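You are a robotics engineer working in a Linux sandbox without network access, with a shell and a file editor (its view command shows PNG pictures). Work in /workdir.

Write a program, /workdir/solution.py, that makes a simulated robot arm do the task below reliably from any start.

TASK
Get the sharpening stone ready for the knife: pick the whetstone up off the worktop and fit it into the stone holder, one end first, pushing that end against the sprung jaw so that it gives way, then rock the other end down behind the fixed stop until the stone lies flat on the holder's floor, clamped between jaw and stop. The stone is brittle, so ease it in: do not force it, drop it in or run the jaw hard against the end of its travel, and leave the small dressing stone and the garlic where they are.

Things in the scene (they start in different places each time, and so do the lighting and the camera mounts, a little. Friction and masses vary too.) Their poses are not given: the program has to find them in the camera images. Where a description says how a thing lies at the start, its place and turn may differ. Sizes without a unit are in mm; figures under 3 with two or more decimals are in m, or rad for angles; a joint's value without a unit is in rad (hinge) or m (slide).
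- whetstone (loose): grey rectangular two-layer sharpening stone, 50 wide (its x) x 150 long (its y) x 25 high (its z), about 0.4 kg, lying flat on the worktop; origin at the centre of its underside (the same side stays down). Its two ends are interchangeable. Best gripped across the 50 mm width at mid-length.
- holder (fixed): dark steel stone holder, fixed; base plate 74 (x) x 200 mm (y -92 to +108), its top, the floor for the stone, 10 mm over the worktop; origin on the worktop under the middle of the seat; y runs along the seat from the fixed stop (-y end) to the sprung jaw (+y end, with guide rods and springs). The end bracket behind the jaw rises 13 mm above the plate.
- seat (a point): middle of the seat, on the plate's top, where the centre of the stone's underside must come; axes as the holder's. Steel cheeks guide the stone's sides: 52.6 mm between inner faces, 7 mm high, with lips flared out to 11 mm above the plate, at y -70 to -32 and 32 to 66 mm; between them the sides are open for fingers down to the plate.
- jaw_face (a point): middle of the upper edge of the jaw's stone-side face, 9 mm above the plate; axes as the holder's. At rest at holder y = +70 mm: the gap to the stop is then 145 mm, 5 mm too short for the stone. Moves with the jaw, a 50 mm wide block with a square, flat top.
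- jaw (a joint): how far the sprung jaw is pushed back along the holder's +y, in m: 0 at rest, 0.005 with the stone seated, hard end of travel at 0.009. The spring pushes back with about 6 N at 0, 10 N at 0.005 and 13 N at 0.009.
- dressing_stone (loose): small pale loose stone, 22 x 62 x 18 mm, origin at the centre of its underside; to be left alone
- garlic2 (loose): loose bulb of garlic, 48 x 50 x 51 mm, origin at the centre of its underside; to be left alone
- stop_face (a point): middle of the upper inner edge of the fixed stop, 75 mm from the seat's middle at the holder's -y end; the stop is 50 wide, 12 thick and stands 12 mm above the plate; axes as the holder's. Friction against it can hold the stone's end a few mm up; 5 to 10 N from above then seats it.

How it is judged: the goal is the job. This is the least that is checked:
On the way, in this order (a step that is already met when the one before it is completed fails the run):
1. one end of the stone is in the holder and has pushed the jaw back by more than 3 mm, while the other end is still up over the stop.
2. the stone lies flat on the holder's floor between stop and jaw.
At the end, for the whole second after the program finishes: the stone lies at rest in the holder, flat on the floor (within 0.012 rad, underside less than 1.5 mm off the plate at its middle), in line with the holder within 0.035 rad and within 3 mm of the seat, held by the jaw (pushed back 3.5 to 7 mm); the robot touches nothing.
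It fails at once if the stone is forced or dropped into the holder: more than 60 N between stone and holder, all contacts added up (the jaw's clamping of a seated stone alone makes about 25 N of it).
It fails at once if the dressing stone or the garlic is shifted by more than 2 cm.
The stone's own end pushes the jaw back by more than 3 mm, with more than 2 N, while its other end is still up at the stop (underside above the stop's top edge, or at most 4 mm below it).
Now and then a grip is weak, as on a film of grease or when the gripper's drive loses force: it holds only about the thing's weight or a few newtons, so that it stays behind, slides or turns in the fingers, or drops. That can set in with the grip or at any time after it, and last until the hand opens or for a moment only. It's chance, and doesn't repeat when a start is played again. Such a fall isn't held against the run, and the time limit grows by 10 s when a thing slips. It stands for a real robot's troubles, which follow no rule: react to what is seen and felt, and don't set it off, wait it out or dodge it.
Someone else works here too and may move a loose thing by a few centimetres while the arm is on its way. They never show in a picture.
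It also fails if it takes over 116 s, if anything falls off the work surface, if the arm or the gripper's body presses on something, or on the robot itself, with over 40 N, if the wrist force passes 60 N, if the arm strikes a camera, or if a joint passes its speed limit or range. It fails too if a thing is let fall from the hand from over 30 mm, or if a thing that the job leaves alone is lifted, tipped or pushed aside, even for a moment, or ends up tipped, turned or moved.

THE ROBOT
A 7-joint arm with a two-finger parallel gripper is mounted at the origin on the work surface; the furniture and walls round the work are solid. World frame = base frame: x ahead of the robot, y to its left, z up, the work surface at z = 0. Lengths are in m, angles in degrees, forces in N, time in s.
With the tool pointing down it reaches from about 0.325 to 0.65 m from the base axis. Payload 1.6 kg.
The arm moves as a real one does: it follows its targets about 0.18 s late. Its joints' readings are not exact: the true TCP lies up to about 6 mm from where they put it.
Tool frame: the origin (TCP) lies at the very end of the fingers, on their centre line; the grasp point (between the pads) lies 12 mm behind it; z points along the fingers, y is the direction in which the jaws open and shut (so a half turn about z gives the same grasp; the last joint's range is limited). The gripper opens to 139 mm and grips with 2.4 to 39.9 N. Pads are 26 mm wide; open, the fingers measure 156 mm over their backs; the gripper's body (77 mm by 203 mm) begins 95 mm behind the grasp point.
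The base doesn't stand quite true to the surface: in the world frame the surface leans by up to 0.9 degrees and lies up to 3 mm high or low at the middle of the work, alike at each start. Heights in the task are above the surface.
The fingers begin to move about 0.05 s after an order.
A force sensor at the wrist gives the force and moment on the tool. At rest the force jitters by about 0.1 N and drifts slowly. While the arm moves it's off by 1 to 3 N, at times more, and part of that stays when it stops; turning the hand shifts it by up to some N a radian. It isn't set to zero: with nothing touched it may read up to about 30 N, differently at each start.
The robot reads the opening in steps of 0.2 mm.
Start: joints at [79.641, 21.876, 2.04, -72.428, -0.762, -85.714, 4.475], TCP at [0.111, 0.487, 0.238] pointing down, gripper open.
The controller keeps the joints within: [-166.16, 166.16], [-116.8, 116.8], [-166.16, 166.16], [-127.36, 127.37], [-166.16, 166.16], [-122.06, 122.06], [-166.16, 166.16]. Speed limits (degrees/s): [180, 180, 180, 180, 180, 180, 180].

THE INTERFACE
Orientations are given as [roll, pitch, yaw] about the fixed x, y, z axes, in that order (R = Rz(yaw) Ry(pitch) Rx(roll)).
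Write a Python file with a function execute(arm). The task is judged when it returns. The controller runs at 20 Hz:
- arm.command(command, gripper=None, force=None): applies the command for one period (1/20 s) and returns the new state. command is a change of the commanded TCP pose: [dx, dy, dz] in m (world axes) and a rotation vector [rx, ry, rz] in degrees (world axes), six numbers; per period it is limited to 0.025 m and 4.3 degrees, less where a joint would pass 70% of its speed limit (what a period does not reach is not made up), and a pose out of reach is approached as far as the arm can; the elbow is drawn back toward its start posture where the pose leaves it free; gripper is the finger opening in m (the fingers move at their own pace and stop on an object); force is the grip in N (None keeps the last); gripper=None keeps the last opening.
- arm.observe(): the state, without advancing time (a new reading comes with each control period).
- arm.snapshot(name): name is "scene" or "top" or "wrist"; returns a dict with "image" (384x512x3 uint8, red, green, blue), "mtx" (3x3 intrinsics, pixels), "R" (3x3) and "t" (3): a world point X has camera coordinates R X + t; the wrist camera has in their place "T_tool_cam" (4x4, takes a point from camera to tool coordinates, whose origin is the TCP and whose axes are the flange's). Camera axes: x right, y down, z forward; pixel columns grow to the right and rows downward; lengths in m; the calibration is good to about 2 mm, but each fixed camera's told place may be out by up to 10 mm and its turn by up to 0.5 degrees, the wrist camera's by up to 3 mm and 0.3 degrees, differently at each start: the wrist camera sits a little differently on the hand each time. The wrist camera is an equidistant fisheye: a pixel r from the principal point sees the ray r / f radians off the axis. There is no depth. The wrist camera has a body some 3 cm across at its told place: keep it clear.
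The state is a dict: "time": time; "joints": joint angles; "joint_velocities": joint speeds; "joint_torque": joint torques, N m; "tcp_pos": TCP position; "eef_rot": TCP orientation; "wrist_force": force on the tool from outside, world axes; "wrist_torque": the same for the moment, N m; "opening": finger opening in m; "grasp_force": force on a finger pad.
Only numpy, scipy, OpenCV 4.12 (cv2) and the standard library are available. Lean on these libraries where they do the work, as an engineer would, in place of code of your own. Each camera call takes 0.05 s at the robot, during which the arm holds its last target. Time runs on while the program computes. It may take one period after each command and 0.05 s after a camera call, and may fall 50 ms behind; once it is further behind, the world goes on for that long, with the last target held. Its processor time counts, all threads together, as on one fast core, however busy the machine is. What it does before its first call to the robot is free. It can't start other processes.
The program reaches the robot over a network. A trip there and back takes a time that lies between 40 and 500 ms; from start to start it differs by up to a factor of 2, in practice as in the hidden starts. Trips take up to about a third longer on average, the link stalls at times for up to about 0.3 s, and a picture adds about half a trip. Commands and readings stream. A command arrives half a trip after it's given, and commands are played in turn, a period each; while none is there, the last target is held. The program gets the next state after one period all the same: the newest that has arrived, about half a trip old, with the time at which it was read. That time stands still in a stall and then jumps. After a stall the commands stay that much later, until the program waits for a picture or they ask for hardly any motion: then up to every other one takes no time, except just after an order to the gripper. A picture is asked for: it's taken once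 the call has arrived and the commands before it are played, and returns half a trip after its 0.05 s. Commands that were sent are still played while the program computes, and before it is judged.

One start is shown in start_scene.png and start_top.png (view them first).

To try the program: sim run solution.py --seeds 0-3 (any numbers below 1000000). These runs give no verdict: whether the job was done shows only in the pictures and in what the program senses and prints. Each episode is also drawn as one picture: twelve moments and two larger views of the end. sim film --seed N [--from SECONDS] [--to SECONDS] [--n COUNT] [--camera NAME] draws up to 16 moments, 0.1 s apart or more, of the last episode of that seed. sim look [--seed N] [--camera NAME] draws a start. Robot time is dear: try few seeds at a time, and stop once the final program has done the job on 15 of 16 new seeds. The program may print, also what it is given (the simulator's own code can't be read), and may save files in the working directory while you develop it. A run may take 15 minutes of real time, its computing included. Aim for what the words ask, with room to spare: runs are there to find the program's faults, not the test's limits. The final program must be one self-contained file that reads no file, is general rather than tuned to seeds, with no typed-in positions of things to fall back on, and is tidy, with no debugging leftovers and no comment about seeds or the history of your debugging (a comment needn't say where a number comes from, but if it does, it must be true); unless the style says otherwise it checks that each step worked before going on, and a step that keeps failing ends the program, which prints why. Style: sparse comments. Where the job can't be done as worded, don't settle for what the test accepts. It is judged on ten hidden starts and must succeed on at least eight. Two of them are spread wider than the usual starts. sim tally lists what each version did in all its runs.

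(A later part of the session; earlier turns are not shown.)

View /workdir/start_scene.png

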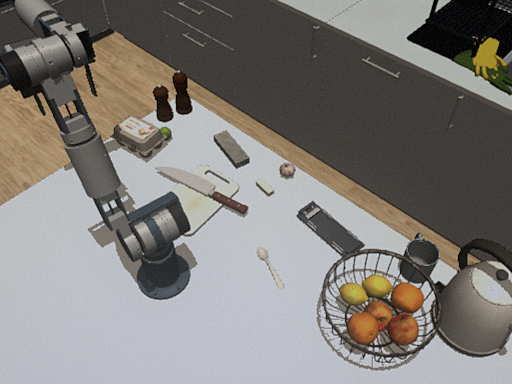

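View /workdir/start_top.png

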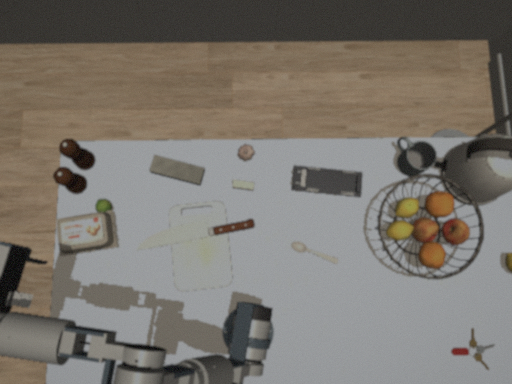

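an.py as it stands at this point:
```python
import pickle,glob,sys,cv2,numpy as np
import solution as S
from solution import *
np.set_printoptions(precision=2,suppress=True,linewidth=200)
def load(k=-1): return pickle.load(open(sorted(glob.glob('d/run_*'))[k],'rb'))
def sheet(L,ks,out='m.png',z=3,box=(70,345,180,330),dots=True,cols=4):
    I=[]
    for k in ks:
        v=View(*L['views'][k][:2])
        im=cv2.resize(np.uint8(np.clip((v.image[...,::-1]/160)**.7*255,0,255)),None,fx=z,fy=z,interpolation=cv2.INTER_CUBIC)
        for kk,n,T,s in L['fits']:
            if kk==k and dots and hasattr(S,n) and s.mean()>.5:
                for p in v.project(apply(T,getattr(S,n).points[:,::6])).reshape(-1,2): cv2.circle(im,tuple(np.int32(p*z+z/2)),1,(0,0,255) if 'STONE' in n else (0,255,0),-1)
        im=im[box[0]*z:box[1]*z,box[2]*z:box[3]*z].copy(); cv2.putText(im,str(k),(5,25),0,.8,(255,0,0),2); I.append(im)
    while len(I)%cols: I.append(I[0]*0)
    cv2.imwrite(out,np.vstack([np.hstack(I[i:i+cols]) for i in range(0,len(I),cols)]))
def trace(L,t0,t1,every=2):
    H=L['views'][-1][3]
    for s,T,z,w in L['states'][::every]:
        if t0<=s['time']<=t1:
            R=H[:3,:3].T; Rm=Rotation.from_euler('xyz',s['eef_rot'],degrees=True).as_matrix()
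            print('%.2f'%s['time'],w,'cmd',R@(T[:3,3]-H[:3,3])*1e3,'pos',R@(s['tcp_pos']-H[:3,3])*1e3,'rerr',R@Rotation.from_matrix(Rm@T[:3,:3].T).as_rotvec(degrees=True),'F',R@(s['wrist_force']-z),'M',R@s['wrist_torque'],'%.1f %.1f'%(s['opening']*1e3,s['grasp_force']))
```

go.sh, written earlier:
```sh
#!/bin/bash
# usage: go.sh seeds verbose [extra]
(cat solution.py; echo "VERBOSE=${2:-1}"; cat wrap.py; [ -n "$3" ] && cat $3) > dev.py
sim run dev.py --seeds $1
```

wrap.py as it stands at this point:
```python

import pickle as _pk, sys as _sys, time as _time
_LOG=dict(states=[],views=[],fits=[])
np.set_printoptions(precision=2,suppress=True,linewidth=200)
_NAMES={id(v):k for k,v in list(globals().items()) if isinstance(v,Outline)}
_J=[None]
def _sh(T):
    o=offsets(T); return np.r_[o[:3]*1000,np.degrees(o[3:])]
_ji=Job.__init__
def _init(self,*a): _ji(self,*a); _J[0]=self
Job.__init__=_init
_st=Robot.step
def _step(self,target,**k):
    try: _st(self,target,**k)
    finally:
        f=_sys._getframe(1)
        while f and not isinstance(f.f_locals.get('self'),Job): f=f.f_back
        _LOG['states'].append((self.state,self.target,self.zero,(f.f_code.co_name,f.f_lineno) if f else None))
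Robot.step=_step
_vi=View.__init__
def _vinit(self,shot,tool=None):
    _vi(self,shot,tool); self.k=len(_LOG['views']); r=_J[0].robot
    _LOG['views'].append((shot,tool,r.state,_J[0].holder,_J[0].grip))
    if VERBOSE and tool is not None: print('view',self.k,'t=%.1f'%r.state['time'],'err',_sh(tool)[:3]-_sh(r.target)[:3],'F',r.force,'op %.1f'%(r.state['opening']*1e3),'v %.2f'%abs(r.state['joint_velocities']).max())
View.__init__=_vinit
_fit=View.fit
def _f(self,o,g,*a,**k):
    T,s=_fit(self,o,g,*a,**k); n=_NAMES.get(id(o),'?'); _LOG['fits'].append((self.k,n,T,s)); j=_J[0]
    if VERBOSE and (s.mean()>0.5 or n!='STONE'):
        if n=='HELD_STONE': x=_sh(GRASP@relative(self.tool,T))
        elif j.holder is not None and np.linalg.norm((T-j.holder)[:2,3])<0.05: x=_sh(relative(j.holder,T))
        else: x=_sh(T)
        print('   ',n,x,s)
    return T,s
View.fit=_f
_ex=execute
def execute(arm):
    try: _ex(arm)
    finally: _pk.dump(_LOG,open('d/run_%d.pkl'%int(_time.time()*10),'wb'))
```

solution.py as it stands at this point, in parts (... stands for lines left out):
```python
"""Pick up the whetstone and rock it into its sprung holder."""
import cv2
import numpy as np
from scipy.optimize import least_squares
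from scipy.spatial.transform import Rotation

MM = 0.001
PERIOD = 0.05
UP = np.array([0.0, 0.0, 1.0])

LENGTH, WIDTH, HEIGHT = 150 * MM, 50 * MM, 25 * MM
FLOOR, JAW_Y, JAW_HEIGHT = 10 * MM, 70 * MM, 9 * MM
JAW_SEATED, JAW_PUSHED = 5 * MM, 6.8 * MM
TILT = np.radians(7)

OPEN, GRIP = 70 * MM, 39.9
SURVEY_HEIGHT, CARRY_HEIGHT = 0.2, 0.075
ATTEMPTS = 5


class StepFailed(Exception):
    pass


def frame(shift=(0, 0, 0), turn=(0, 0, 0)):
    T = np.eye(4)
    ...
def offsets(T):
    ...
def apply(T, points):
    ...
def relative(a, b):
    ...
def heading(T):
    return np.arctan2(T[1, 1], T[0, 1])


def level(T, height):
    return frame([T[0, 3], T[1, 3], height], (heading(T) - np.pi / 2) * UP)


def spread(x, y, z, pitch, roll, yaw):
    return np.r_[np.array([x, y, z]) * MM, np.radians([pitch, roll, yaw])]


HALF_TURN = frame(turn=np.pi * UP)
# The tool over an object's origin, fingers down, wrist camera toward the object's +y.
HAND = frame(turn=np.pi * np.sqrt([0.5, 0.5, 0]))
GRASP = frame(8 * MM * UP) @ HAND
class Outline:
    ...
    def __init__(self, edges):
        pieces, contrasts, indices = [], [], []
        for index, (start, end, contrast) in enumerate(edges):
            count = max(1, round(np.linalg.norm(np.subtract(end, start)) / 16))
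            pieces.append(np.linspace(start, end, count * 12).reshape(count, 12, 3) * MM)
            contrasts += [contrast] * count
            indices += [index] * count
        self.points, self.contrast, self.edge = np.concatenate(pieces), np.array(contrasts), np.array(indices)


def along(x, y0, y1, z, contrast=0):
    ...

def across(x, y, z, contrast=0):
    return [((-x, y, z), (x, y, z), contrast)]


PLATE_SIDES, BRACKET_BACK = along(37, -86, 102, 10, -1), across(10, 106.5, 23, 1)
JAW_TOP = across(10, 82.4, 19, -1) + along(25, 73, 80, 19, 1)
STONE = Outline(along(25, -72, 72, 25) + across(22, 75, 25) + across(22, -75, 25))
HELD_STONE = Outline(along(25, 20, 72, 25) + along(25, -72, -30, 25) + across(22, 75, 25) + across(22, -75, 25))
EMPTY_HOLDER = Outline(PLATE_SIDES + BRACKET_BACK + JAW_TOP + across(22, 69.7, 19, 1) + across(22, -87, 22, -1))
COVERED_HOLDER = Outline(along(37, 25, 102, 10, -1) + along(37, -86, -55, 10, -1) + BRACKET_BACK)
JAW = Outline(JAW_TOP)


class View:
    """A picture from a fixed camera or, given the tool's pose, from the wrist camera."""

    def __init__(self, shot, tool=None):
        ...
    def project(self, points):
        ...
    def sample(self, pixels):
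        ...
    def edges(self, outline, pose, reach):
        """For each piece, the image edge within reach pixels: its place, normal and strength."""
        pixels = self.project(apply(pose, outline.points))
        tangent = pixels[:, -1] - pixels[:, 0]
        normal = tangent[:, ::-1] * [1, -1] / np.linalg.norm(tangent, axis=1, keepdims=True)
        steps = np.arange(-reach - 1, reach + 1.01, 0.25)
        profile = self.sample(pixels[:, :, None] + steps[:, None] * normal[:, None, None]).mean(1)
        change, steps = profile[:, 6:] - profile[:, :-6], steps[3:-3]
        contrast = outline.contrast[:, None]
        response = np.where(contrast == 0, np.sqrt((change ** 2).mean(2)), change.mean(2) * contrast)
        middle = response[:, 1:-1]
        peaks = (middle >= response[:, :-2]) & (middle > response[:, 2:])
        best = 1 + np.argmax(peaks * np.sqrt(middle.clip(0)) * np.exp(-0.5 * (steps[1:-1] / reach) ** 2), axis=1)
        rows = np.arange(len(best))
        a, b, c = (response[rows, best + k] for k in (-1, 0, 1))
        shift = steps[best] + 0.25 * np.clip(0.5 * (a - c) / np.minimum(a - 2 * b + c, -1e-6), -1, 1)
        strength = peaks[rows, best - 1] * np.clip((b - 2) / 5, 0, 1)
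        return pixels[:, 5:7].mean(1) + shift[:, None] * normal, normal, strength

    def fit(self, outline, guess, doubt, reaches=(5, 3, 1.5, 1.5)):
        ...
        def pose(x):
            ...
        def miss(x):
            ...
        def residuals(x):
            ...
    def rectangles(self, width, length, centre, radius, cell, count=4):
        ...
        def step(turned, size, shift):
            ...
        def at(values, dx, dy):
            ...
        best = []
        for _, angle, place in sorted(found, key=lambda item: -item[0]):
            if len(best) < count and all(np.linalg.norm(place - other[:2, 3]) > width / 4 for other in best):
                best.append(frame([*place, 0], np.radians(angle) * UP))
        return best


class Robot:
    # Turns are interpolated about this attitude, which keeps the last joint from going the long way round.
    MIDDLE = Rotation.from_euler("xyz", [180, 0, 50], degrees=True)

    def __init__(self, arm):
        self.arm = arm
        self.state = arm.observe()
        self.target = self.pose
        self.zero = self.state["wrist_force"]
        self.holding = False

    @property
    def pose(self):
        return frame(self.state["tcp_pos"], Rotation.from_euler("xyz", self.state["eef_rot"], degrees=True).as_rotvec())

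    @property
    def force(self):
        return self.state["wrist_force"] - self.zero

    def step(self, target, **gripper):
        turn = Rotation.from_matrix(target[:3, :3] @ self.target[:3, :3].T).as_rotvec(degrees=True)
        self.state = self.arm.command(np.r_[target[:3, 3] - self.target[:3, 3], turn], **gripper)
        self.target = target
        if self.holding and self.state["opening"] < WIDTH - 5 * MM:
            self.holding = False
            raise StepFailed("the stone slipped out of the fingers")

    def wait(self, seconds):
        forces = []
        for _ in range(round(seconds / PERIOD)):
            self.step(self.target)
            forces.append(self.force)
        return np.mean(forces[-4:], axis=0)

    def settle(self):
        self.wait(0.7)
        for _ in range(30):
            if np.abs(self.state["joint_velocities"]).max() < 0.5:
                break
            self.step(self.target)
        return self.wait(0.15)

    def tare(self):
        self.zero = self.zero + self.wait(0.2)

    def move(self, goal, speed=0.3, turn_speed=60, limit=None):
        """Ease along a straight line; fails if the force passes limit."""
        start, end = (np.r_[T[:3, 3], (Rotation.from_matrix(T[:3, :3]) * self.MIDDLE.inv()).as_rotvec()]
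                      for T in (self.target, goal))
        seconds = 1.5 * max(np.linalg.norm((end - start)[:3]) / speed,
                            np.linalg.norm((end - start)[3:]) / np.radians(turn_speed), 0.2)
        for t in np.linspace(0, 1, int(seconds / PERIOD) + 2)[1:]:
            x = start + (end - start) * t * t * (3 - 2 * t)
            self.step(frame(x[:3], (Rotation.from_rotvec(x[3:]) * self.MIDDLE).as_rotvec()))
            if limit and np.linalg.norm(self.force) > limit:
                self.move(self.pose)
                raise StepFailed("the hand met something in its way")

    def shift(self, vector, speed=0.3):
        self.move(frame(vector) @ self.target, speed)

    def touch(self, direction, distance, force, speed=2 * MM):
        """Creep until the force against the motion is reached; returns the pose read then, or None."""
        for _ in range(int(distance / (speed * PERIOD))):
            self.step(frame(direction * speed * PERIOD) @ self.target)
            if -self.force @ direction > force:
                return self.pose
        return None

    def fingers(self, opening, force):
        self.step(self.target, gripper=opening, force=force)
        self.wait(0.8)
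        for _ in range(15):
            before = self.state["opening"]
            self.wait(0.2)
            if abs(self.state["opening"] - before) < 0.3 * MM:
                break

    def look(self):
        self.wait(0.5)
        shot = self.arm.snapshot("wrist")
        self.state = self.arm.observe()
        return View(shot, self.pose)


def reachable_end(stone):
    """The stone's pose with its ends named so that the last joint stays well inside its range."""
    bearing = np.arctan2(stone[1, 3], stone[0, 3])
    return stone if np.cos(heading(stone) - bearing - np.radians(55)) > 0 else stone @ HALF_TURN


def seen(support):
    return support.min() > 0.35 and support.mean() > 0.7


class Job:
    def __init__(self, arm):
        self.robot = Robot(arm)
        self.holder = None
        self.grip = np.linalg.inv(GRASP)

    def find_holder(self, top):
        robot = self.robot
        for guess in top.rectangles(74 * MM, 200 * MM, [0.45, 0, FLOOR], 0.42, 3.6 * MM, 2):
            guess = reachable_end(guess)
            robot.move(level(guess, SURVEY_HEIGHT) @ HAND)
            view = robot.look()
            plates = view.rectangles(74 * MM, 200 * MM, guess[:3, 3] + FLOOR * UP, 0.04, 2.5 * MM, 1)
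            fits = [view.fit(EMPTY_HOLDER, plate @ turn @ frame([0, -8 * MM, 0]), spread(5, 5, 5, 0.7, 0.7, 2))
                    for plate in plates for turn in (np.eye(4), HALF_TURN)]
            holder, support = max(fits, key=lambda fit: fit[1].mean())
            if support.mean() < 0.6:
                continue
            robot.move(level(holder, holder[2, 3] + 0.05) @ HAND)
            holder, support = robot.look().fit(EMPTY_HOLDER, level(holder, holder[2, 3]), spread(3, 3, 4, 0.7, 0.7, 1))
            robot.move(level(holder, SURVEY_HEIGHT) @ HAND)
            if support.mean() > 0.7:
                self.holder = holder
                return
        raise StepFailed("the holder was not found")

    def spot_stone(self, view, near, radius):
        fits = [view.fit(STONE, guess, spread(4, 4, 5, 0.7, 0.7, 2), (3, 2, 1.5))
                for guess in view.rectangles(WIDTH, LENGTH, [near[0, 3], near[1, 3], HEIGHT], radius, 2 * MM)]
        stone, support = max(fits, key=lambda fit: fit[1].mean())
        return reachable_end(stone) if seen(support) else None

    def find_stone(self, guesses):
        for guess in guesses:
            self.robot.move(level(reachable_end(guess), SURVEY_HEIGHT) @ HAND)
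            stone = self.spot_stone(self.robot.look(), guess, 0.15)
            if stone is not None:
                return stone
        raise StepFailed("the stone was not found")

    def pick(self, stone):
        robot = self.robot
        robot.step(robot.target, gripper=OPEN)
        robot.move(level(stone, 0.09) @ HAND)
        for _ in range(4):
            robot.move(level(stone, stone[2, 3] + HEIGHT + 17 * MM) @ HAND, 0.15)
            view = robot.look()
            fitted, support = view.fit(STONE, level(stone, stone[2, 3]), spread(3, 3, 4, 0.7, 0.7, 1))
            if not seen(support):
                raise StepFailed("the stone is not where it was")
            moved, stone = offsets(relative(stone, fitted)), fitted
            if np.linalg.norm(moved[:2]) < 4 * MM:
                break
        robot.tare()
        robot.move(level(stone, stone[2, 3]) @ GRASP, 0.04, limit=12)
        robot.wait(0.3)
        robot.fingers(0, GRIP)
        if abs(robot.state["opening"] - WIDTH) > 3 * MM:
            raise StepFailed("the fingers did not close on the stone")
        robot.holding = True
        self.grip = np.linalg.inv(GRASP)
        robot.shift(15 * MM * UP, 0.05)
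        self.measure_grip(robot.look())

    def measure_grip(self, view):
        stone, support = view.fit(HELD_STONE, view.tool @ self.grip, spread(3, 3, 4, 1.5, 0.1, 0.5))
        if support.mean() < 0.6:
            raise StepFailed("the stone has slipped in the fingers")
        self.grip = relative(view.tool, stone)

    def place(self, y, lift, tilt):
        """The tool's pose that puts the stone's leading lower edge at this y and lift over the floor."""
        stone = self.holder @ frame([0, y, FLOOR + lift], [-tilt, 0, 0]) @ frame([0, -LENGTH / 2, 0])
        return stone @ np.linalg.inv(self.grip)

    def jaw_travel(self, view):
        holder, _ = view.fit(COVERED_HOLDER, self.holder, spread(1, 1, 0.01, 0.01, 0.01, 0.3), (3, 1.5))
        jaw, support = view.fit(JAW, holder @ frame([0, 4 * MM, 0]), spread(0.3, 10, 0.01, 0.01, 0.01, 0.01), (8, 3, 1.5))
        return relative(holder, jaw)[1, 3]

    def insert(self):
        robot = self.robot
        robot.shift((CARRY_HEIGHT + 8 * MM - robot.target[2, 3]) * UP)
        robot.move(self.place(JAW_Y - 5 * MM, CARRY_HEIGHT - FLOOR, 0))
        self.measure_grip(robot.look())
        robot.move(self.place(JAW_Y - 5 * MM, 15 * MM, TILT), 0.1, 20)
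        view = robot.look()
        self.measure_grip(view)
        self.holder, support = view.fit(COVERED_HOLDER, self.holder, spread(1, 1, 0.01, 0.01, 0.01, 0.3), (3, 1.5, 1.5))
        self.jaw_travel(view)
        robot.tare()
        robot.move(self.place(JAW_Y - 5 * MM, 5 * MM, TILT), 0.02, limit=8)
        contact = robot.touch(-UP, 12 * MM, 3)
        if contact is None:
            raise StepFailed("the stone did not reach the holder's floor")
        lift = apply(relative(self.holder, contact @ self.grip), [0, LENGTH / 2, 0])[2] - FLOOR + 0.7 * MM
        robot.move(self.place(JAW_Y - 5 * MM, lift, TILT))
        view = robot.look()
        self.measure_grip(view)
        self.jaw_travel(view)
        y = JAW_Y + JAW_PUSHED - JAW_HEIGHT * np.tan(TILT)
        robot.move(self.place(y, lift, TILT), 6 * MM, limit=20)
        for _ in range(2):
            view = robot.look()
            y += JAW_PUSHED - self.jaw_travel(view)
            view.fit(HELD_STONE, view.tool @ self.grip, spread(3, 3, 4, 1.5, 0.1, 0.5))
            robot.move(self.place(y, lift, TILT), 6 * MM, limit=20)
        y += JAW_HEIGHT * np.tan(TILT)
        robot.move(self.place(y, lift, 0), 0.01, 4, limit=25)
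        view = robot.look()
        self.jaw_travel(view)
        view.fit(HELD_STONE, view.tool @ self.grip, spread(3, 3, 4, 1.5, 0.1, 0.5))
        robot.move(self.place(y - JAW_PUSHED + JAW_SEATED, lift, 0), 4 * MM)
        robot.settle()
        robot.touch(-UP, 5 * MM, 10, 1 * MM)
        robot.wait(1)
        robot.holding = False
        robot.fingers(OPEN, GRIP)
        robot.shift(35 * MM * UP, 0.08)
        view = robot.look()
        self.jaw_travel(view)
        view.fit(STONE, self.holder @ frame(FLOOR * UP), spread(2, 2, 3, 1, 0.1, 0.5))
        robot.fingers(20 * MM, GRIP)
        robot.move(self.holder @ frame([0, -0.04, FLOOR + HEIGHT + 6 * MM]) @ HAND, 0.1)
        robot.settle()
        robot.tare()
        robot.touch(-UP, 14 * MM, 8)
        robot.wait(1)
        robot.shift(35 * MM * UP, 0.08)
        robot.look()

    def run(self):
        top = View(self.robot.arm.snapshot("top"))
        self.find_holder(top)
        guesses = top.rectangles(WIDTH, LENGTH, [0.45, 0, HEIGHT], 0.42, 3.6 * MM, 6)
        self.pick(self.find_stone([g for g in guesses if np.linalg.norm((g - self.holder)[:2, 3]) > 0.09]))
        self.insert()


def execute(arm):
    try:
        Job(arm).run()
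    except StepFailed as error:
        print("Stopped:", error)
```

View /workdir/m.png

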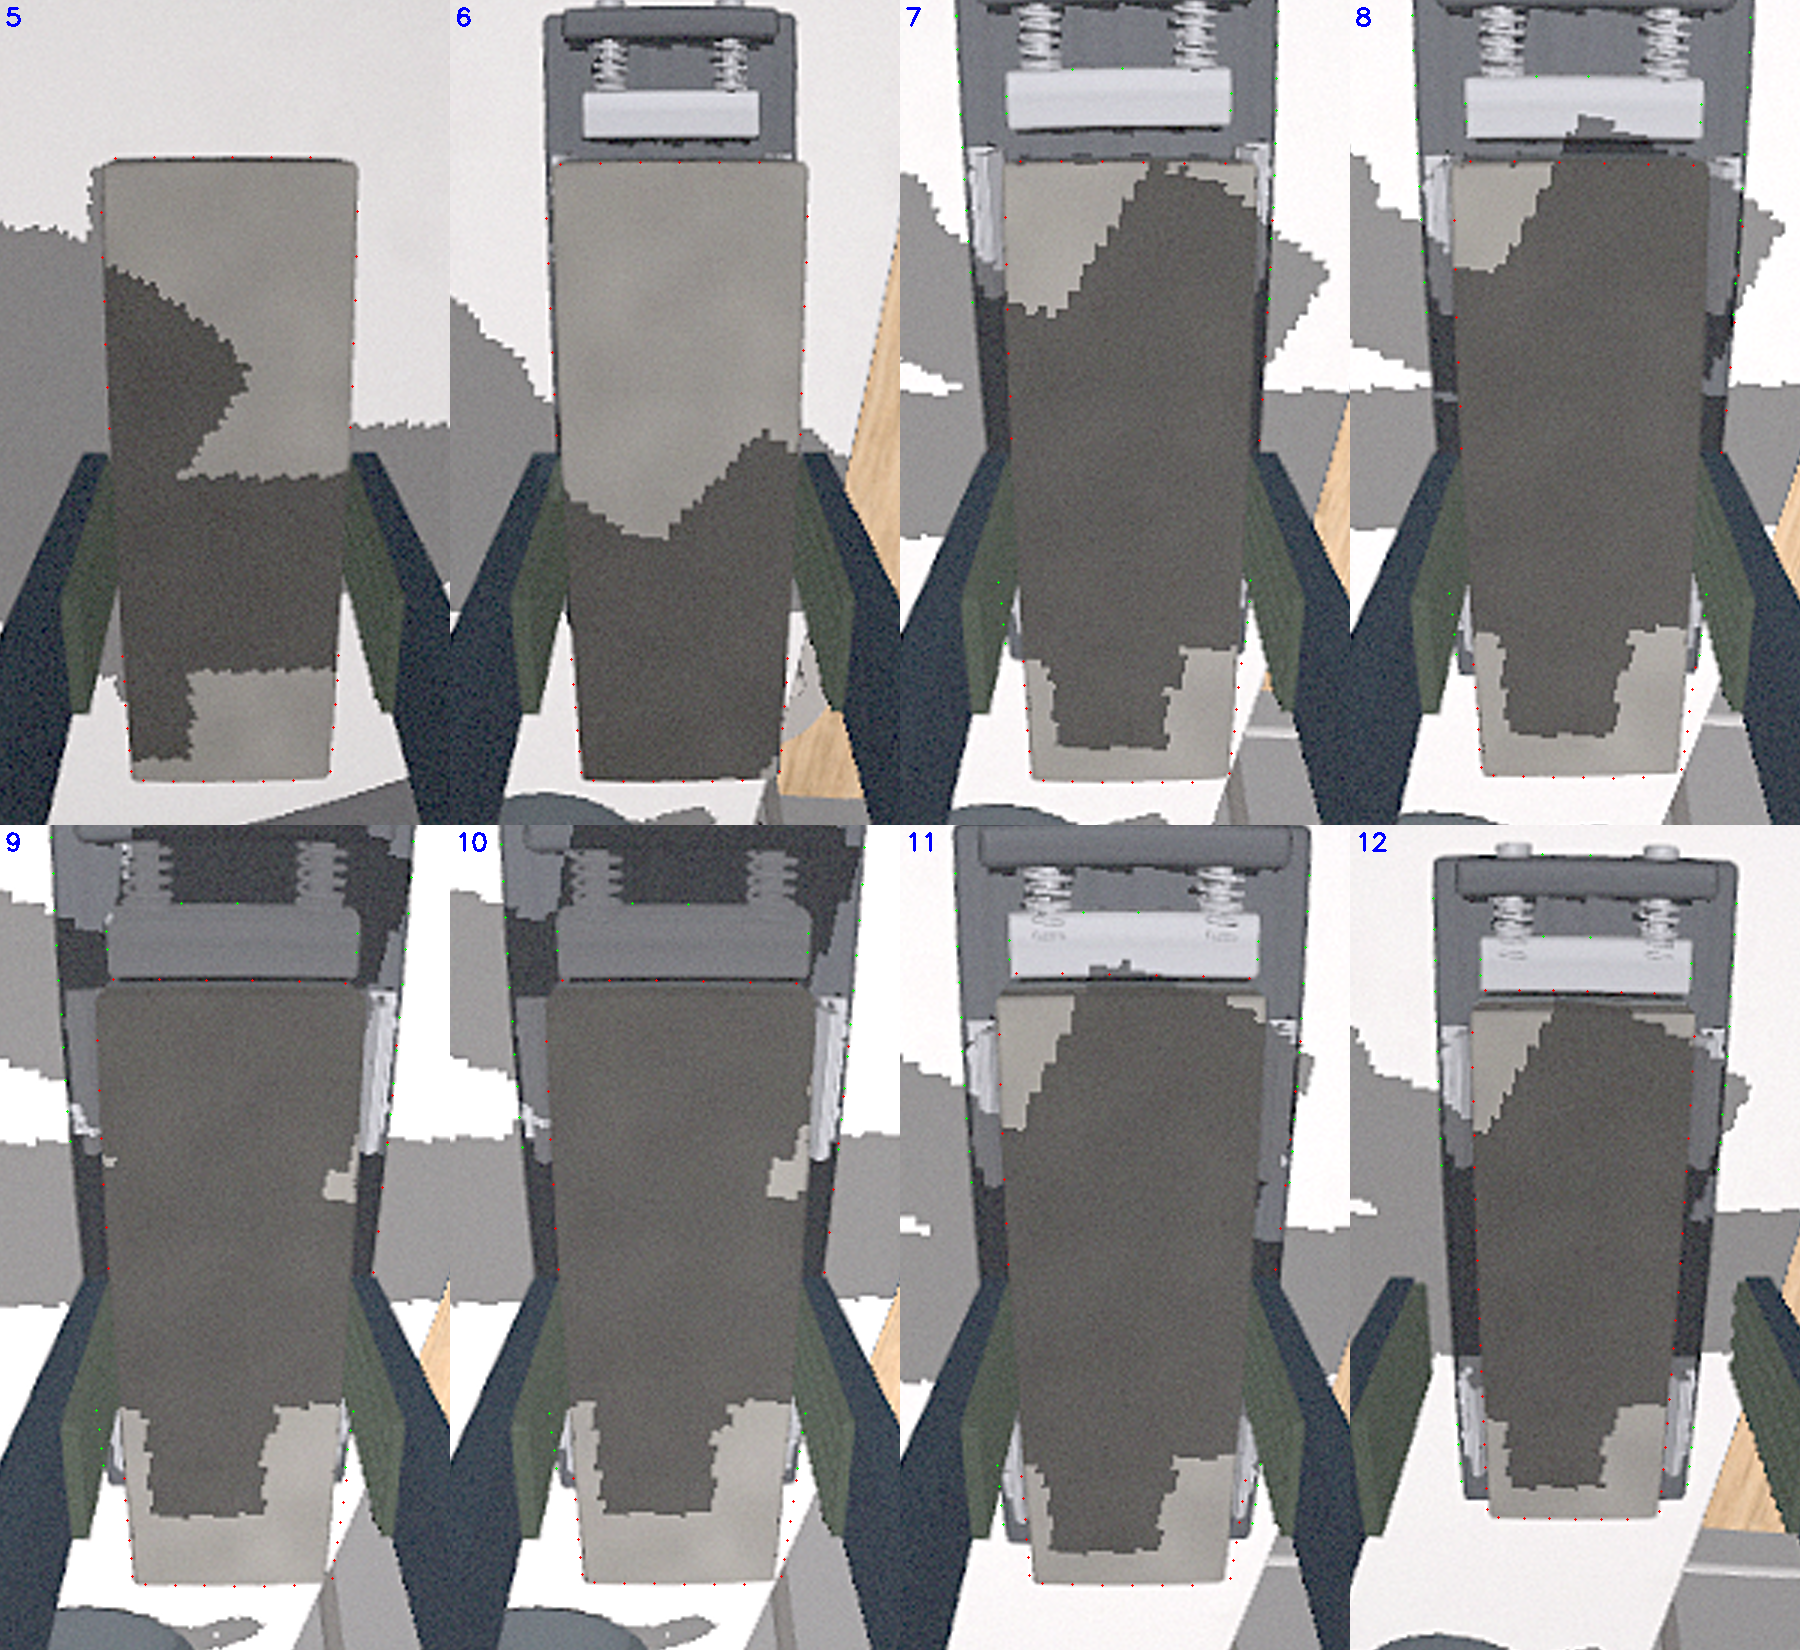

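```bash
cd /workdir; python3 - <<'E'
s=open('solution.py').read()
a=s.index("        middle = response[:, 1:-1]"); b=s.index("        rows = np.arange(len(best))")
s=s[:a]+'''        middle, steps_out = response[:, 1:-1], steps[1:-1] * outline.outward[:, None]
        peaks = (middle >= response[:, :-2]) & (middle > response[:, 2:])
        peaks &= middle > 0.3 * maximum_filter1d(middle, 19)
        merit = np.where(contrast == 0, (middle / 5).clip(0, 1) ** 2 * np.exp(-steps_out / reach), middle.clip(0) ** 0.5)
        best = 1 + np.argmax(peaks * merit * np.exp(-0.5 * (steps_out / reach) ** 2), axis=1)
'''+s[b:]
s=s.replace("from scipy.optimize","from scipy.ndimage import maximum_filter1d\nfrom scipy.optimize")
s=s.replace('''np.array(contrasts), np.array(indices)
''','''np.array(contrasts), np.array(indices)
        self.outward = np.sign(np.cross(self.points[:, -1], self.points[:, 0])[:, 2])
''')
open('solution.py','w').write(s)
E
cat > t4.py <<'E'
from an import *
L=load()
sh=lambda T:np.r_[offsets(T)[:3]*1e3,np.degrees(offsets(T)[3:])]
for k in range(5,12):
    v=View(*L['views'][k][:2])
    T,s=v.fit(HELD_STONE,v.tool@np.linalg.inv(GRASP),spread(3,3,4,1.5,.1,.5)); print(k,sh(GRASP@relative(v.tool,T)),s)
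    if k==5: g=relative(v.tool,T)
    p=v.tool@g; f,n,st=v.edges(HELD_STONE,p,4); c=v.project(apply(p,HELD_STONE.points[:,5:7].mean(1)))
    print('     ',(((f-c)*n).sum(1)*HELD_STONE.outward).round(1))
for k in (3,4):
    v=View(*L['views'][k][:2]);T=[f[2] for f in L['fits'] if f[0]==4][0]
    T,s=v.fit(STONE,T,spread(3,3,4,.7,.7,1));print(sh(T),s)
v=View(*L['views'][12][:2]);H=L['views'][12][3]
T,s=v.fit(STONE,H@frame([0,0,.012]),spread(3,3,8,4,1,1));print(sh(relative(H,T)),s)
v=View(*L['views'][5][:2]);p=v.tool@g
px=v.project(apply(p,np.array([[[x,y,25] for x in np.arange(20,30,.4)] for y in np.arange(45,72,.5)])*MM));print(v.sample(px).mean((0,2)).round())
px=v.project(apply(p,np.array([[[x,y,25] for y in np.arange(70,80,.4)] for x in np.arange(-20,20,.5)])*MM));print(v.sample(px).mean((0,2)).round())
E
python3 t4.py
```

```text
5 [ 0.19  0.38 -1.08 -0.14  0.01  0.17] [1.   0.73 0.98 0.99 1.   0.92]
      [-0.  -0.   0.1  0.1  0.  -1.3 -0.1  0.1 -0.2  0.  -0.2 -0.   0.   0.  -0.   0.2  0.  -0.5]
6 [ 0.29  0.31 -1.73 -0.48  0.01  0.07] [0.99 0.97 0.99 1.   1.   0.92]
      [ 0.1 -0.   0.1 -0.5 -0.6  1.7 -3.  -0.1 -0.2 -0.  -0.2 -0.2  0.3  0.2  0.2  0.1 -0.2 -4.1]
7 [ 0.27  0.13 -1.84 -0.71  0.01  0.01] [0.69 0.88 0.67 0.99 0.96 0.9 ]
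      [-0.1 -0.  -1.5 -0.2 -0.9 -1.3 -0.2  0.1 -3.   0.1  0.   0.1 -0.1  0.2  0.2  0.2 -0.1 -0.5]
8 [ 0.33  0.85 -1.97  0.68  0.01 -0.01] [0.69 0.64 0.72 0.74 0.74 0.87]
      [ 0.1 -0.1  0.7  0.1  1.  -0.6 -0.5 -0.2 -1.5 -0.1 -0.3 -1.5  0.1  0.   1.3 -1.7 -1.9 -2.4]
9 [ 0.61 -0.51  2.24  0.77 -0.    0.82] [0.67 0.88 0.73 0.99 0.48 0.51]
      [-2.3 -0.7  2.3  0.8 -3.7  1.9 -3.4 -1.3 -2.7 -1.1 -1.  -2.1 -2.3 -2.6 -2.6  2.8  4.  -2.4]
10 [ 0.85  1.43  4.41  0.94 -0.    0.87] [0.   0.96 0.67 0.99 0.86 0.52]
      [-1.9 -2.3  2.7  0.7  1.7  2.  -3.4 -1.4 -2.7 -1.1 -1.1 -0.5  0.3 -2.  -2.6  2.8  3.4 -0.2]
11 [-0.15  0.53 -6.75  3.52 -0.    0.27] [0.35 0.7  0.9  0.74 0.79 1.  ]
      [ 0.2  1.9 -1.   0.6 -0.   0.6 -1.9 -2.5 -2.3 -1.  -2.3 -1.7 -2.6 -2.9 -2.7 -1.4 -0.8 -1.6]
[418.15 267.37  -8.76  -0.48   0.02  71.43] [0.97 0.9  1.   0.99]
[416.32 268.84  -8.36  -0.33   0.39  71.65] [0.98 0.85 1.   0.98]
[-0.11 -2.92 10.27  0.28  0.35 -0.16] [0.81 0.73 0.73 0.99]
[ 71.  71.  70.  70.  70.  70.  70.  71.  71.  71.  67.  59.  77. 118. 138. 137. 134. 133. 133. 132. 133. 133. 133. 133. 133.]
[ 69.  69.  69.  69.  69.  69.  69.  69.  70.  70.  70.  68.  64.  34.  23.  65. 121. 147. 136. 133. 132. 132. 132. 132. 132.]
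```

```bash
cd /workdir; python3 - <<'E'
s=open('solution.py').read()
s=s.replace("merit = np.where(contrast == 0, (middle / 5).clip(0, 1) ** 2 * np.exp(-steps_out / reach), middle.clip(0) ** 0.5)","merit = middle.clip(0) ** 0.5")
s=s.replace("count * 12).reshape(count, 12, 3)","count * 20).reshape(count, 20, 3)").replace("5:7","9:11")
open('solution.py','w').write(s)
E
sed -i 's/5:7/9:11/' t4.py; python3 t4.py
```

```text
5 [ 0.19  1.32 -0.59 -0.49  0.01  0.2 ] [0.99 0.95 0.91 0.96 0.99 0.91]
      [-0.  -0.   0.1 -0.1 -0.  -1.4 -0.3 -0.1 -0.4 -0.1 -0.3 -0.2  0.   0.2 -0.1  0.4  0.3 -0.2]
6 [-0.09  1.31  0.87  1.34  0.01  0.36] [0.99 0.97 0.98 0.81 0.99 0.94]
      [ 0.1 -0.   0.1  1.4  1.5  1.6 -0.3 -0.3 -0.4 -0.2 -0.3 -0.3 -1.6 -1.7 -1.7  0.3  0.  -0.3]
7 [ 1.07  2.25  3.56  2.84  0.01 -0.64] [0.99 0.9  0.67 0.99 0.87 0.83]
      [ 3.8  0.1  0.1 -0.3 -1.   0.3 -0.4 -0.1 -0.3 -0.  -0.1 -0.  -1.9 -1.7 -1.7  0.4  0.2 -0.3]
8 [0.04 1.68 0.13 2.11 0.01 0.27] [0.69 0.63 0.99 0.94 0.74 0.92]
      [ 0.1  0.6  0.7 -0.   1.   1.4 -0.7 -0.4  3.5 -0.3 -0.4  2.2 -1.8  1.2  1.  -1.5 -1.6 -2.1]
9 [ 0.67  1.53  3.19 -0.59  0.    1.01] [0.56 0.8  0.73 0.98 0.88 0.54]
      [ 1.  -0.9  2.4  0.7  1.9  1.8 -0.1 -1.4  1.8 -1.2 -1.1 -0.6  2.1  0.3  2.   3.2  4.2 -0.2]
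10 [-0.79  2.37  5.65  0.97 -0.   -0.83] [0.74 0.61 0.77 0.23 0.9  0.74]
      [ 1.1 -2.3  2.8  0.6  1.6  1.8 -0.1 -1.6  2.4 -1.2 -1.2 -0.5  1.9  0.2  1.8  3.   3.8  0.2]
11 [-0.43  3.77 -4.14  2.24  0.   -0.03] [0.35 0.95 0.86 0.75 0.98 0.99]
      [ 2.3  2.  -0.4  0.5  1.6  0.5 -2.1 -1.1  0.7 -1.2 -0.4  0.1  2.1  2.3  1.9 -1.3 -0.6  2. ]
[418.15 267.37  -8.75  -0.48   0.02  71.43] [0.97 0.89 1.   0.99]
[416.26 268.84  -8.21  -0.22   0.45  71.69] [0.97 0.89 1.   0.99]
[-0.2   0.07 11.06 -2.52  0.28 -0.11] [0.81 0.87 1.   0.98]
[ 71.  71.  70.  70.  70.  70.  70.  71.  71.  71.  67.  59.  75. 115. 138. 137. 134. 133. 133. 132. 133. 133. 133. 133. 133.]
[ 69.  69.  69.  69.  69.  69.  70.  70.  69.  66.  44.  19.  49. 107. 144. 140. 133. 133. 132. 132. 132. 132. 132. 132. 132.]
```

```bash
cd /workdir; python3 - <<'E'
s=open('solution.py').read()
s=s.replace("        self.outward = np.sign(np.cross(self.points[:, -1], self.points[:, 0])[:, 2])\n","").replace("from scipy.ndimage import maximum_filter1d\n","")
a=s.index("        middle, steps_out ="); b=s.index("        rows = np.arange(len(best))")
s=s[:a]+'''        middle = response[:, 1:-1]
        peaks = (middle >= response[:, :-2]) & (middle > response[:, 2:])
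        best = 1 + np.argmax(peaks * np.sqrt(middle.clip(0)) * np.exp(-0.5 * (steps[1:-1] / reach) ** 2), axis=1)
'''+s[b:]
s=s.replace('''TILT = np.radians(7)

OPEN, GRIP = 70 * MM, 39.9
SURVEY_HEIGHT, CARRY_HEIGHT = 0.2, 0.075
ATTEMPTS = 5
''','''TILT = np.radians(8)
# The point on the stone's leading face that bears on the jaw's upper edge.
NOSE = np.array([0, LENGTH / 2, 8.5 * MM])

OPEN, GRIP = 66 * MM, 39.9
SURVEY_HEIGHT, CARRY_HEIGHT = 0.2, 0.075
ATTEMPTS = 4
''')
s=s.replace('''STONE = Outline(along(25, -72, 72, 25) + across(22, 75, 25) + across(22, -75, 25))
HELD_STONE = Outline(along(25, 20, 72, 25) + along(25, -72, -30, 25) + across(22, 75, 25) + across(22, -75, 25))
''','''END_EDGES = across(22, 75, 25) + across(22, -75, 25)
STONE = Outline(along(25, -72, 72, 25) + END_EDGES)
HELD_STONE = Outline(along(25, 20, 72, 25) + along(25, -72, -30, 25) + END_EDGES)
STONE_ENDS = Outline(END_EDGES)
''')
s=s.replace("COVERED_HOLDER = Outline(along(37, 25, 102, 10, -1) + along(37, -86, -55, 10, -1) + BRACKET_BACK)","JAW_END = Outline(along(37, 55, 102, 10, -1) + BRACKET_BACK)")
s=s[:s.index("class Robot:")]+'''class Robot:
    # Turns are interpolated about this attitude, which keeps the last joint from going the long way round.
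    MIDDLE = Rotation.from_euler("xyz", [180, 0, 50], degrees=True)

    def __init__(self, arm):
        self.arm = arm
        self.state = arm.observe()
        self.target = self.pose
        self.zero = self.state["wrist_force"]
        self.holding = False
        self.fresh = True

    @property
    def pose(self):
        turn = Rotation.from_euler("xyz", self.state["eef_rot"], degrees=True)
        return frame(self.state["tcp_pos"], turn.as_rotvec())

    @property
    def force(self):
        return self.state["wrist_force"] - self.zero

    def step(self, target, **gripper):
        turn = Rotation.from_matrix(target[:3, :3] @ self.target[:3, :3].T).as_rotvec(degrees=True)
        state = self.arm.command(np.r_[target[:3, 3] - self.target[:3, 3], turn], **gripper)
        self.fresh = state["time"] > self.state["time"]
        self.state, self.target = state, target
        if self.holding and state["opening"] < WIDTH - 5 * MM:
            self.holding = False
            raise StepFailed("the stone slipped out of the fingers")

    def wait(self, seconds):
        """Hold still; returns the force at the end."""
        forces = []
        for _ in range(round(seconds / PERIOD)):
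            self.step(self.target)
            forces.append(self.force)
        return np.mean(forces[-4:], axis=0)

    def tare(self):
        self.zero = self.zero + self.wait(0.2)

    def move(self, goal, speed=0.3, turn_speed=60, limit=np.inf):
        """Ease along a straight line; fails if the force passes limit."""
        start, end = (np.r_[T[:3, 3], (Rotation.from_matrix(T[:3, :3]) * self.MIDDLE.inv()).as_rotvec()]
                      for T in (self.target, goal))
        way = end - start
        seconds = max(np.linalg.norm(way[:3]) / speed, np.linalg.norm(way[3:]) / np.radians(turn_speed), 0.25)
        for share in ease(1.5 * seconds):
            x = start + share * way
            self.step(frame(x[:3], (Rotation.from_rotvec(x[3:]) * self.MIDDLE).as_rotvec()))
            if np.linalg.norm(self.force) > limit:
                self.move(self.pose)
                raise StepFailed("the hand met something in its way")

    def rise(self, height, speed=0.2):
        self.move(frame(max(height - self.target[2, 3], 0) * UP) @ self.target, speed)

    def press(self, force, distance, speed):
        """Creep down, slowing as the force builds; returns whether it was reached."""
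        lowest = self.target[2, 3] - distance
        felt = 0
        while self.target[2, 3] > lowest:
            felt += 0.5 * (self.force[2] - felt)
            if felt > force:
                return True
            pace = speed * np.clip(1 - felt / force, 0.25, 1) if self.fresh else 0
            self.step(frame(-pace * PERIOD * UP) @ self.target)
        return self.wait(0.6)[2] > force

    def fingers(self, opening, force=GRIP):
        self.step(self.target, gripper=opening, force=force)
        self.wait(0.6)
        for _ in range(20):
            before = self.state
            self.wait(0.15)
            still = self.state["time"] > before["time"] and abs(self.state["opening"] - before["opening"]) < 0.3 * MM
            if still and (abs(self.state["opening"] - opening) < 2 * MM or self.state["grasp_force"] > 1):
                break

    def look(self):
        self.wait(0.5)
        shot = self.arm.snapshot("wrist")
        self.state = self.arm.observe()
        return View(shot, self.pose)


def reachable_end(pose):
    """The same place with its ends named so that the last joint stays well inside its range."""
    bearing = np.arctan2(pose[1, 3], pose[0, 3])
    return pose if np.cos(heading(pose) - bearing - np.radians(55)) > 0 else pose @ HALF_TURN


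class Job:
    def __init__(self, arm):
        self.robot = Robot(arm)
        self.home = self.robot.pose
        self.holder = None
        self.grip = np.linalg.inv(GRASP)
        self.centring = np.eye(4)
        self.picked_from = None
        self.strain = np.zeros(3)

    def over_holder(self, pose):
        x, y, _ = relative(self.holder, pose)[:3, 3]
        return abs(x) < 0.06 and abs(y) < 0.15

    def find_holder(self, top):
        robot = self.robot
        for guess in top.rectangles(74 * MM, 200 * MM, [0.45, 0, FLOOR], 0.42, 3.6 * MM, 3):
            robot.move(level(reachable_end(guess), SURVEY_HEIGHT) @ HAND)
            view = robot.look()
            plates = view.rectangles(74 * MM, 200 * MM, guess[:3, 3] + FLOOR * UP, 0.04, 2.5 * MM, 2)
            fits = [view.fit(EMPTY_HOLDER, plate @ turn @ frame([0, -8 * MM, 0]), spread(5, 5, 5, 0.7, 0.7, 2))
                    for plate in plates for turn in (np.eye(4), HALF_TURN)]
            holder, support = max(fits, key=lambda fit: fit[1].mean())
            if support.mean() < 0.6:
                continue
            holder = level(holder, holder[2, 3])
            robot.move(frame(0.05 * UP) @ holder @ HAND, 0.2)
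            robot.wait(0.3)
            holder, support = robot.look().fit(EMPTY_HOLDER, holder, spread(3, 3, 4, 0.7, 0.7, 1))
            # Commands are only changes, so the target is taken from where the arm has come to rest.
            robot.target = robot.pose
            robot.rise(SURVEY_HEIGHT, 0.3)
            if support.mean() > 0.7:
                self.holder = holder
                return
        raise StepFailed("the holder was not found")

    def spot_stone(self, view, near, radius, propped):
        """The stone near a place, or None. If it may be propped on something, more poses are tried."""
        rests = [(near[2, 3] if near[2, 3] < 5 * MM else 0, spread(4, 4, 5, 0.7, 0.7, 2))]
        if propped:
            rests += [(self.holder[2, 3] + height * MM, spread(4, 4, 4, 3, 2, 2)) for height in (10, 17, 24)]
        best, best_support = None, 0.7
        for height, doubt in rests:
            for guess in view.rectangles(WIDTH, LENGTH, [*near[:2, 3], height + HEIGHT], radius, 2 * MM, 3):
                stone, support = view.fit(STONE, level(guess, height), doubt, (4, 2, 1.5))
                sunk = self.over_holder(stone) and relative(self.holder, stone)[2, 3] < FLOOR - 4 * MM
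                if support.min() > 0.35 and support.mean() > best_support and not sunk:
                    best, best_support = stone, support.mean()
            if best is not None and not self.over_holder(best) and best_support > 0.85:
                break
        return best

    def stone_guesses(self, top):
        if top is None:
            yield self.robot.target @ self.grip
            self.robot.move(self.home)
            self.robot.wait(0.3)
            yield from self.stone_guesses(View(self.robot.arm.snapshot("top")))
            return
        for guess in top.rectangles(WIDTH, LENGTH, [0.45, 0, HEIGHT], 0.42, 3.6 * MM, 8):
            if not self.over_holder(guess):
                yield guess

    def find_stone(self, top):
        for guess in islice(self.stone_guesses(top), 4):
            guess = level(guess if self.over_holder(guess) else reachable_end(guess), 0)
            self.robot.move(frame(SURVEY_HEIGHT * UP) @ guess @ HAND)
            stone = self.spot_stone(self.robot.look(), guess, 0.15, self.picked_from is not None)
            if stone is not None:
                return self.graspable(stone)
        raise StepFailed("the stone was not found")

    def graspable(self, stone):
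        """The stone's pose without roll, its leading end toward the jaw if it lies in the holder."""
        along_holder = stone[:3, 1] @ self.holder[:3, 1]
        if self.over_holder(stone) and abs(along_holder) > 0.7:
            stone = stone if along_holder > 0 else stone @ HALF_TURN
        else:
            stone = reachable_end(stone)
        return level(stone, stone[2, 3]) @ frame(turn=[np.arcsin(stone[2, 1]), 0, 0])

    def pick(self, stone):
        robot = self.robot
        robot.step(robot.target, gripper=OPEN, force=GRIP)
        robot.move(level(stone, max(robot.target[2, 3] - 0.03, 0.1)) @ HAND)
        for _ in range(4):
            robot.move(stone @ frame((HEIGHT + 18 * MM) * UP) @ HAND, 0.2)
            found = self.spot_stone(robot.look(), stone, 0.07, self.picked_from is not None)
            if found is None:
                raise StepFailed("the stone is not where it was")
            moved = relative(stone, found)
            stone = self.graspable(found if moved[1, 1] > 0 else found @ HALF_TURN)
            if np.linalg.norm(moved[:2, 3]) < 5 * MM and abs(moved[0, 1]) < 0.05:
                break
            robot.rise(0.07)
            robot.move(level(stone, robot.target[2, 3]) @ HAND)
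        else:
            raise StepFailed("the stone does not keep still")
        robot.tare()
        robot.move(stone @ frame((HEIGHT + 6 * MM) * UP) @ HAND, 0.05, limit=12)
        robot.move(stone @ GRASP, 0.03, limit=12)
        robot.wait(0.3)
        robot.fingers(0)
        self.picked_from = stone
        self.grip = np.linalg.inv(GRASP) @ self.centring
        if abs(robot.state["opening"] - WIDTH) > 3 * MM:
            raise StepFailed("the fingers did not close on the stone")
        robot.holding = True
        robot.rise(robot.target[2, 3] + 15 * MM, 0.05)
        self.check_grip(robot.look(), not self.over_holder(stone))

    def check_grip(self, view, sides):
        """Measure the stone's place in the hand. Over the holder its sides can't be told from the holder's edges."""
        outline, doubt = (HELD_STONE, spread(3, 3, 2, 0.7, 0.1, 0.5)) if sides else (STONE_ENDS, spread(0, 3, 1, 1.5, 0, 0))
        stone, support = view.fit(outline, view.tool @ self.grip, doubt)
        self.grip = relative(view.tool, stone)
        x, y, z, pitch, _, yaw = offsets(GRASP @ self.grip)
        if support[-1] < 0.3 or support.mean() < 0.5 or abs(y) > 7 * MM or abs(z) > 6 * MM or abs(pitch) > 0.08:
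            raise StepFailed("the stone has slipped in the fingers")
        self.centring = frame([x, 0, 0], yaw * UP)

    def jaw_travel(self, view):
        holder, _ = view.fit(JAW_END, self.holder, spread(1, 3, 0, 0, 0, 0), (4, 1.5))
        jaw, support = view.fit(JAW, holder @ frame([0, 3.5 * MM, 0]), spread(0.3, 10, 0, 0, 0, 0), (9, 3, 1.5))
        if support[0] < 0.3:
            raise StepFailed("the jaw cannot be seen")
        return relative(holder, jaw)[1, 3]

    def hand_for(self, nose, tilt):
        """The tool's pose that puts the stone's nose at this place in the holder."""
        return self.holder @ frame(nose, [-tilt, 0, 0]) @ frame(-NOSE) @ np.linalg.inv(self.grip)

    def nose(self):
        return apply(relative(self.holder, self.robot.pose @ self.grip), NOSE)

    def steer(self, nose, tilt):
        """One period of holding the nose at a place. The arm gives under load, so its target is led by the strain."""
        robot = self.robot
        error = nose - self.nose()
        if robot.fresh:
            self.strain += np.clip(error * [0.6, 1.1, 0.5], -8 * MM, 8 * MM) * PERIOD
            self.strain = np.clip(self.strain, np.array([-4, -25, -2]) * MM, np.array([4, 25, 3]) * MM)
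        robot.step(self.hand_for(nose + self.strain, tilt))
        if np.linalg.norm(robot.force) > 22:
            raise StepFailed("the stone is jammed")
        return error[1]

    def push_to(self, nose):
        self.strain = apply(relative(self.holder, self.robot.target @ self.grip), NOSE) - nose
        for _ in range(round(8 / PERIOD)):
            if abs(self.steer(nose, TILT)) < 0.6 * MM:
                return

    def lower_leading_end(self):
        robot = self.robot
        short_of_jaw = np.array([0, JAW_Y - 4 * MM, FLOOR + NOSE[2]])
        if not self.over_holder(self.picked_from):
            robot.rise(self.picked_from[2, 3] + CARRY_HEIGHT + GRASP[2, 3])
            robot.move(self.hand_for(short_of_jaw + (CARRY_HEIGHT - FLOOR) * UP, 0))
        else:
            robot.move(self.hand_for(short_of_jaw + 22 * MM * UP, TILT / 2), 0.05, 15)
        robot.move(self.hand_for(short_of_jaw + 17 * MM * UP, TILT), 0.1, 20)
        self.check_grip(robot.look(), False)
        robot.tare()
        robot.move(self.hand_for(short_of_jaw + 4 * MM * UP, TILT), 0.03, limit=15)
        if not robot.press(2.5, 12 * MM, 3 * MM):
            raise StepFailed("the stone did not reach the holder's floor")
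        # The pictures fix the trailing end's height well, and this touch fixes the leading end's.
        error = self.nose()[2] - short_of_jaw[2]
        if abs(error) > 6 * MM:
            raise StepFailed("the stone's end has caught on the holder")
        heel = frame([0, -LENGTH / 2, HEIGHT])
        self.grip = self.grip @ heel @ frame(turn=[-error / LENGTH, 0, 0]) @ np.linalg.inv(heel)
        robot.move(self.hand_for(short_of_jaw + 0.7 * MM * UP, TILT), 0.01, 5)

    def push_jaw(self):
        nose = np.array([0, JAW_Y + JAW_PUSHED - 0.5 * MM, FLOOR + NOSE[2] + 0.7 * MM])
        for _ in range(4):
            self.push_to(nose)
            travel = self.jaw_travel(self.robot.look())
            nose[1] = self.nose()[1] + JAW_PUSHED - travel
            if travel < 2 * MM or nose[1] > JAW_Y + JAW_PUSHED + 6 * MM:
                break
            if abs(travel - JAW_PUSHED) < 0.7 * MM:
                return nose
        raise StepFailed("the stone does not hold the jaw back")

    def rock_down(self, nose):
        robot = self.robot
        self.strain = apply(relative(self.holder, robot.target @ self.grip), NOSE) - nose
        for share in ease(2.5):
            self.steer(nose, TILT * (1 - share))
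        robot.wait(0.3)
        robot.move(self.hand_for(nose - [0, JAW_PUSHED - JAW_SEATED, 0], 0), 0.012, limit=25)
        robot.wait(0.3)
        if not robot.press(10, 8 * MM, 3 * MM):
            raise StepFailed("the stone did not come down on the holder's floor")
        robot.move(frame(1 * MM * UP) @ robot.target)
        robot.holding = False
        robot.fingers(OPEN)

    def seat(self):
        """Press each end of the clamped stone down with the fingertips, then check the result."""
        robot = self.robot
        above = FLOOR + HEIGHT + 14 * MM
        robot.move(self.holder @ frame(above * UP) @ HAND, 0.1)
        if not self.clamped(robot.look()):
            raise StepFailed("the stone is not clamped between jaw and stop")
        robot.step(robot.target, gripper=24 * MM, force=GRIP)
        heights = []
        for y in (45 * MM, -45 * MM):
            robot.move(self.holder @ frame([0, y, above - 3 * MM]) @ HAND, 0.15)
            robot.move(self.holder @ frame([0, y, above - 9 * MM]) @ HAND, 0.02)
            robot.wait(0.3)
            robot.tare()
            if not robot.press(9, 16 * MM, 4 * MM):
                raise StepFailed("the stone was not felt in the holder")
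            robot.wait(0.3)
            heights.append(relative(self.holder, robot.pose)[2, 3] - FLOOR - HEIGHT)
            robot.move(self.holder @ frame([0, y, above - 3 * MM]) @ HAND, 0.05)
        robot.move(self.holder @ frame((above + 0.02) * UP) @ HAND, 0.15)
        if max(heights) > 5 * MM or np.ptp(heights) > 2.5 * MM or not self.clamped(robot.look()):
            raise StepFailed("the stone does not lie flat in the holder")

    def clamped(self, view):
        return abs(self.jaw_travel(view) - JAW_SEATED) < 1.5 * MM

    def let_go(self):
        """Lay the stone down if it is still in the hand, and draw back."""
        robot = self.robot
        if robot.holding:
            robot.holding = False
            robot.move(robot.pose, 0.02)
            robot.wait(0.5)
            floor = self.holder[2, 3] + FLOOR if self.over_holder(robot.pose) else self.picked_from[2, 3]
            robot.step(robot.target, gripper=0, force=15)
            robot.press(8, robot.target[2, 3] - floor, 6 * MM)
            robot.wait(0.3)
            robot.move(robot.pose, 0.02)
        robot.fingers(OPEN)
        robot.rise(SURVEY_HEIGHT)

    def run(self):
        top = View(self.robot.arm.snapshot("top"))
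        self.find_holder(top)
        for _ in range(ATTEMPTS):
            try:
                self.pick(self.find_stone(top))
                self.lower_leading_end()
                self.rock_down(self.push_jaw())
                self.seat()
                print("The stone is seated.")
                return
            except StepFailed as error:
                print(f"At {self.robot.state['time']:.0f} s {error}.")
                self.let_go()
                top = None
        raise StepFailed(f"no success in {ATTEMPTS} attempts")


def execute(arm):
    try:
        Job(arm).run()
    except StepFailed as error:
        print(f"Stopped: {error}.")
'''
s=s.replace('''def spread(''','''def ease(seconds):
    t = np.linspace(0, 1, int(seconds / PERIOD) + 2)[1:]
    return t * t * (3 - 2 * t)


def spread(''').replace("import cv2\n","from itertools import islice\n\nimport cv2\n",1)
open('solution.py','w').write(s)
w=open('wrap.py').read().replace("n=='HELD_STONE'","n in('HELD_STONE','STONE_ENDS')").replace("s.mean()>0.5 or","s.mean()>0.7 or")
open('wrap.py','w').write(w)
E
cat > chk.py <<'E'
_run=Job.run
def _run2(self):
    _run(self); r=self.robot
    if r.state['time']>80: return
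    out=[]
    for y,z in ((119,23),(55,35),(-55,35),(-93,22)):
        r.move(self.holder@frame([0,y*MM,.048])@HAND,.15); r.move(self.holder@frame([0,y*MM,(z+4)*MM])@HAND,.05); r.wait(.4); r.tare()
        r.press(2.5,.012,.003); r.wait(.3); out.append(relative(self.holder,r.pose)[2,3]*1e3-z)
        r.move(self.holder@frame([0,y*MM,.048])@HAND,.1)
    print('CHECK bracket, stone+55, stone-55, stop',np.array(out))
Job.run=_run2
E
./go.sh 1 1 chk.py
```

```text
seed 1: ran (72.4 s, 0.57 s of it while the program computed)
  peaks (forces smoothed over 0.04 s; joint_speed as a share of its limit): {'wrist_N': 15.9, 'joint_speed': 0.25}
  printed:
    view 1 t=3.9 err [2.19 0.46 1.12] F [ 0.09  0.67 -0.08] op 138.7 v 0.33
        EMPTY_HOLDER [449.73 236.18  -6.24  -0.04   0.3  176.92] [0.98 0.93 1.   0.   0.58 0.77 0.   0.99]
        EMPTY_HOLDER [448.68 216.66  -5.78  -0.75   0.11  -3.03] [0.94 0.99 0.98 0.99 0.87 0.82 0.95 0.96]
        EMPTY_HOLDER [427.77 262.06   0.01   0.01   0.01  48.98] [0.22 0.18 0.   0.   0.   0.01 0.   0.33]
        EMPTY_HOLDER [ 414.09  272.13   -8.14    0.25    0.04 -130.03] [0.22 0.25 0.   0.   0.42 0.   0.   0.  ]
    view 2 t=6.7 err [1.89 0.04 1.03] F [ 0.06  0.34 -0.05] op 138.7 v 0.15
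        EMPTY_HOLDER [447.9  217.12  -9.5   -0.75  -0.02  -2.76] [0.99 0.99 0.64 0.99 0.99 0.41 0.97 0.02]
    view 3 t=11.4 err [ 0.47 -0.03  0.13] F [-2.16  0.17  0.1 ] op 138.7 v 0.96
        STONE [ 421.3  -290.87   -1.38    0.27    0.35   91.94] [0.9  0.72 0.98 0.99]
        STONE [ 462.24 -289.43   -7.07   -0.08   -0.04   92.69] [0.55 0.65 0.99 0.75]
    view 4 t=14.1 err [-0.28  0.19 -1.05] F [-2.4   0.32 -0.08] op 65.9 v 0.38
        STONE [ 423.   -290.37   -1.87   -0.29   -0.03   92.52] [0.8  0.98 0.99 0.99]
    view 5 t=18.7 err [-0.21  0.22  0.19] F [ 0.15 -0.43 -3.93] op 49.8 v 0.29
        HELD_STONE [-2.48 -0.88 -2.01 -1.83 -0.    0.03] [0.97 0.92 0.97 0.97 1.   0.91]
    view 6 t=23.6 err [ 0.24 -0.37  0.34] F [ 2.71  0.34 -3.54] op 49.8 v 0.85
        STONE_ENDS [-2.48 -1.33 -2.04 -1.63 -0.    0.03] [1.   0.97]
    view 7 t=33.3 err [ -0.84 -13.66   1.33] F [ -4.44 -12.3    5.73] op 49.8 v 0.04
        JAW_END [ 0.54  0.28 -0.    0.    0.   -0.  ] [0.99 1.   1.  ]
        JAW [ 0.77  7.67 -0.    0.    0.   -0.  ] [1.   0.99 0.99]
    view 8 t=42.8 err [ 0.11 -0.28  0.22] F [-0.16 -0.37  3.42] op 66.1 v 0.28
        JAW_END [ 0.23 -0.14  0.    0.    0.   -0.  ] [0.99 0.99 1.  ]
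        JAW [ 0.4   5.11  0.    0.    0.   -0.  ] [1.   1.   0.67]
    view 9 t=53.3 err [ 0.29 -0.87  0.29] F [-0.18  0.01  0.11] op 24.0 v 0.77
        JAW_END [ 0.01  1.41  0.    0.    0.   -0.  ] [0.99 0.98 1.  ]
        JAW [ 0.02  5.69  0.    0.    0.   -0.  ] [1.   0.99 0.57]
    The stone is seated.
    CHECK bracket, stone+55, stone-55, stop [1.65 1.81 1.69 1.62]
seed 1 drawn, picture: /workdir/pics/film_6_1.png
1 run
```

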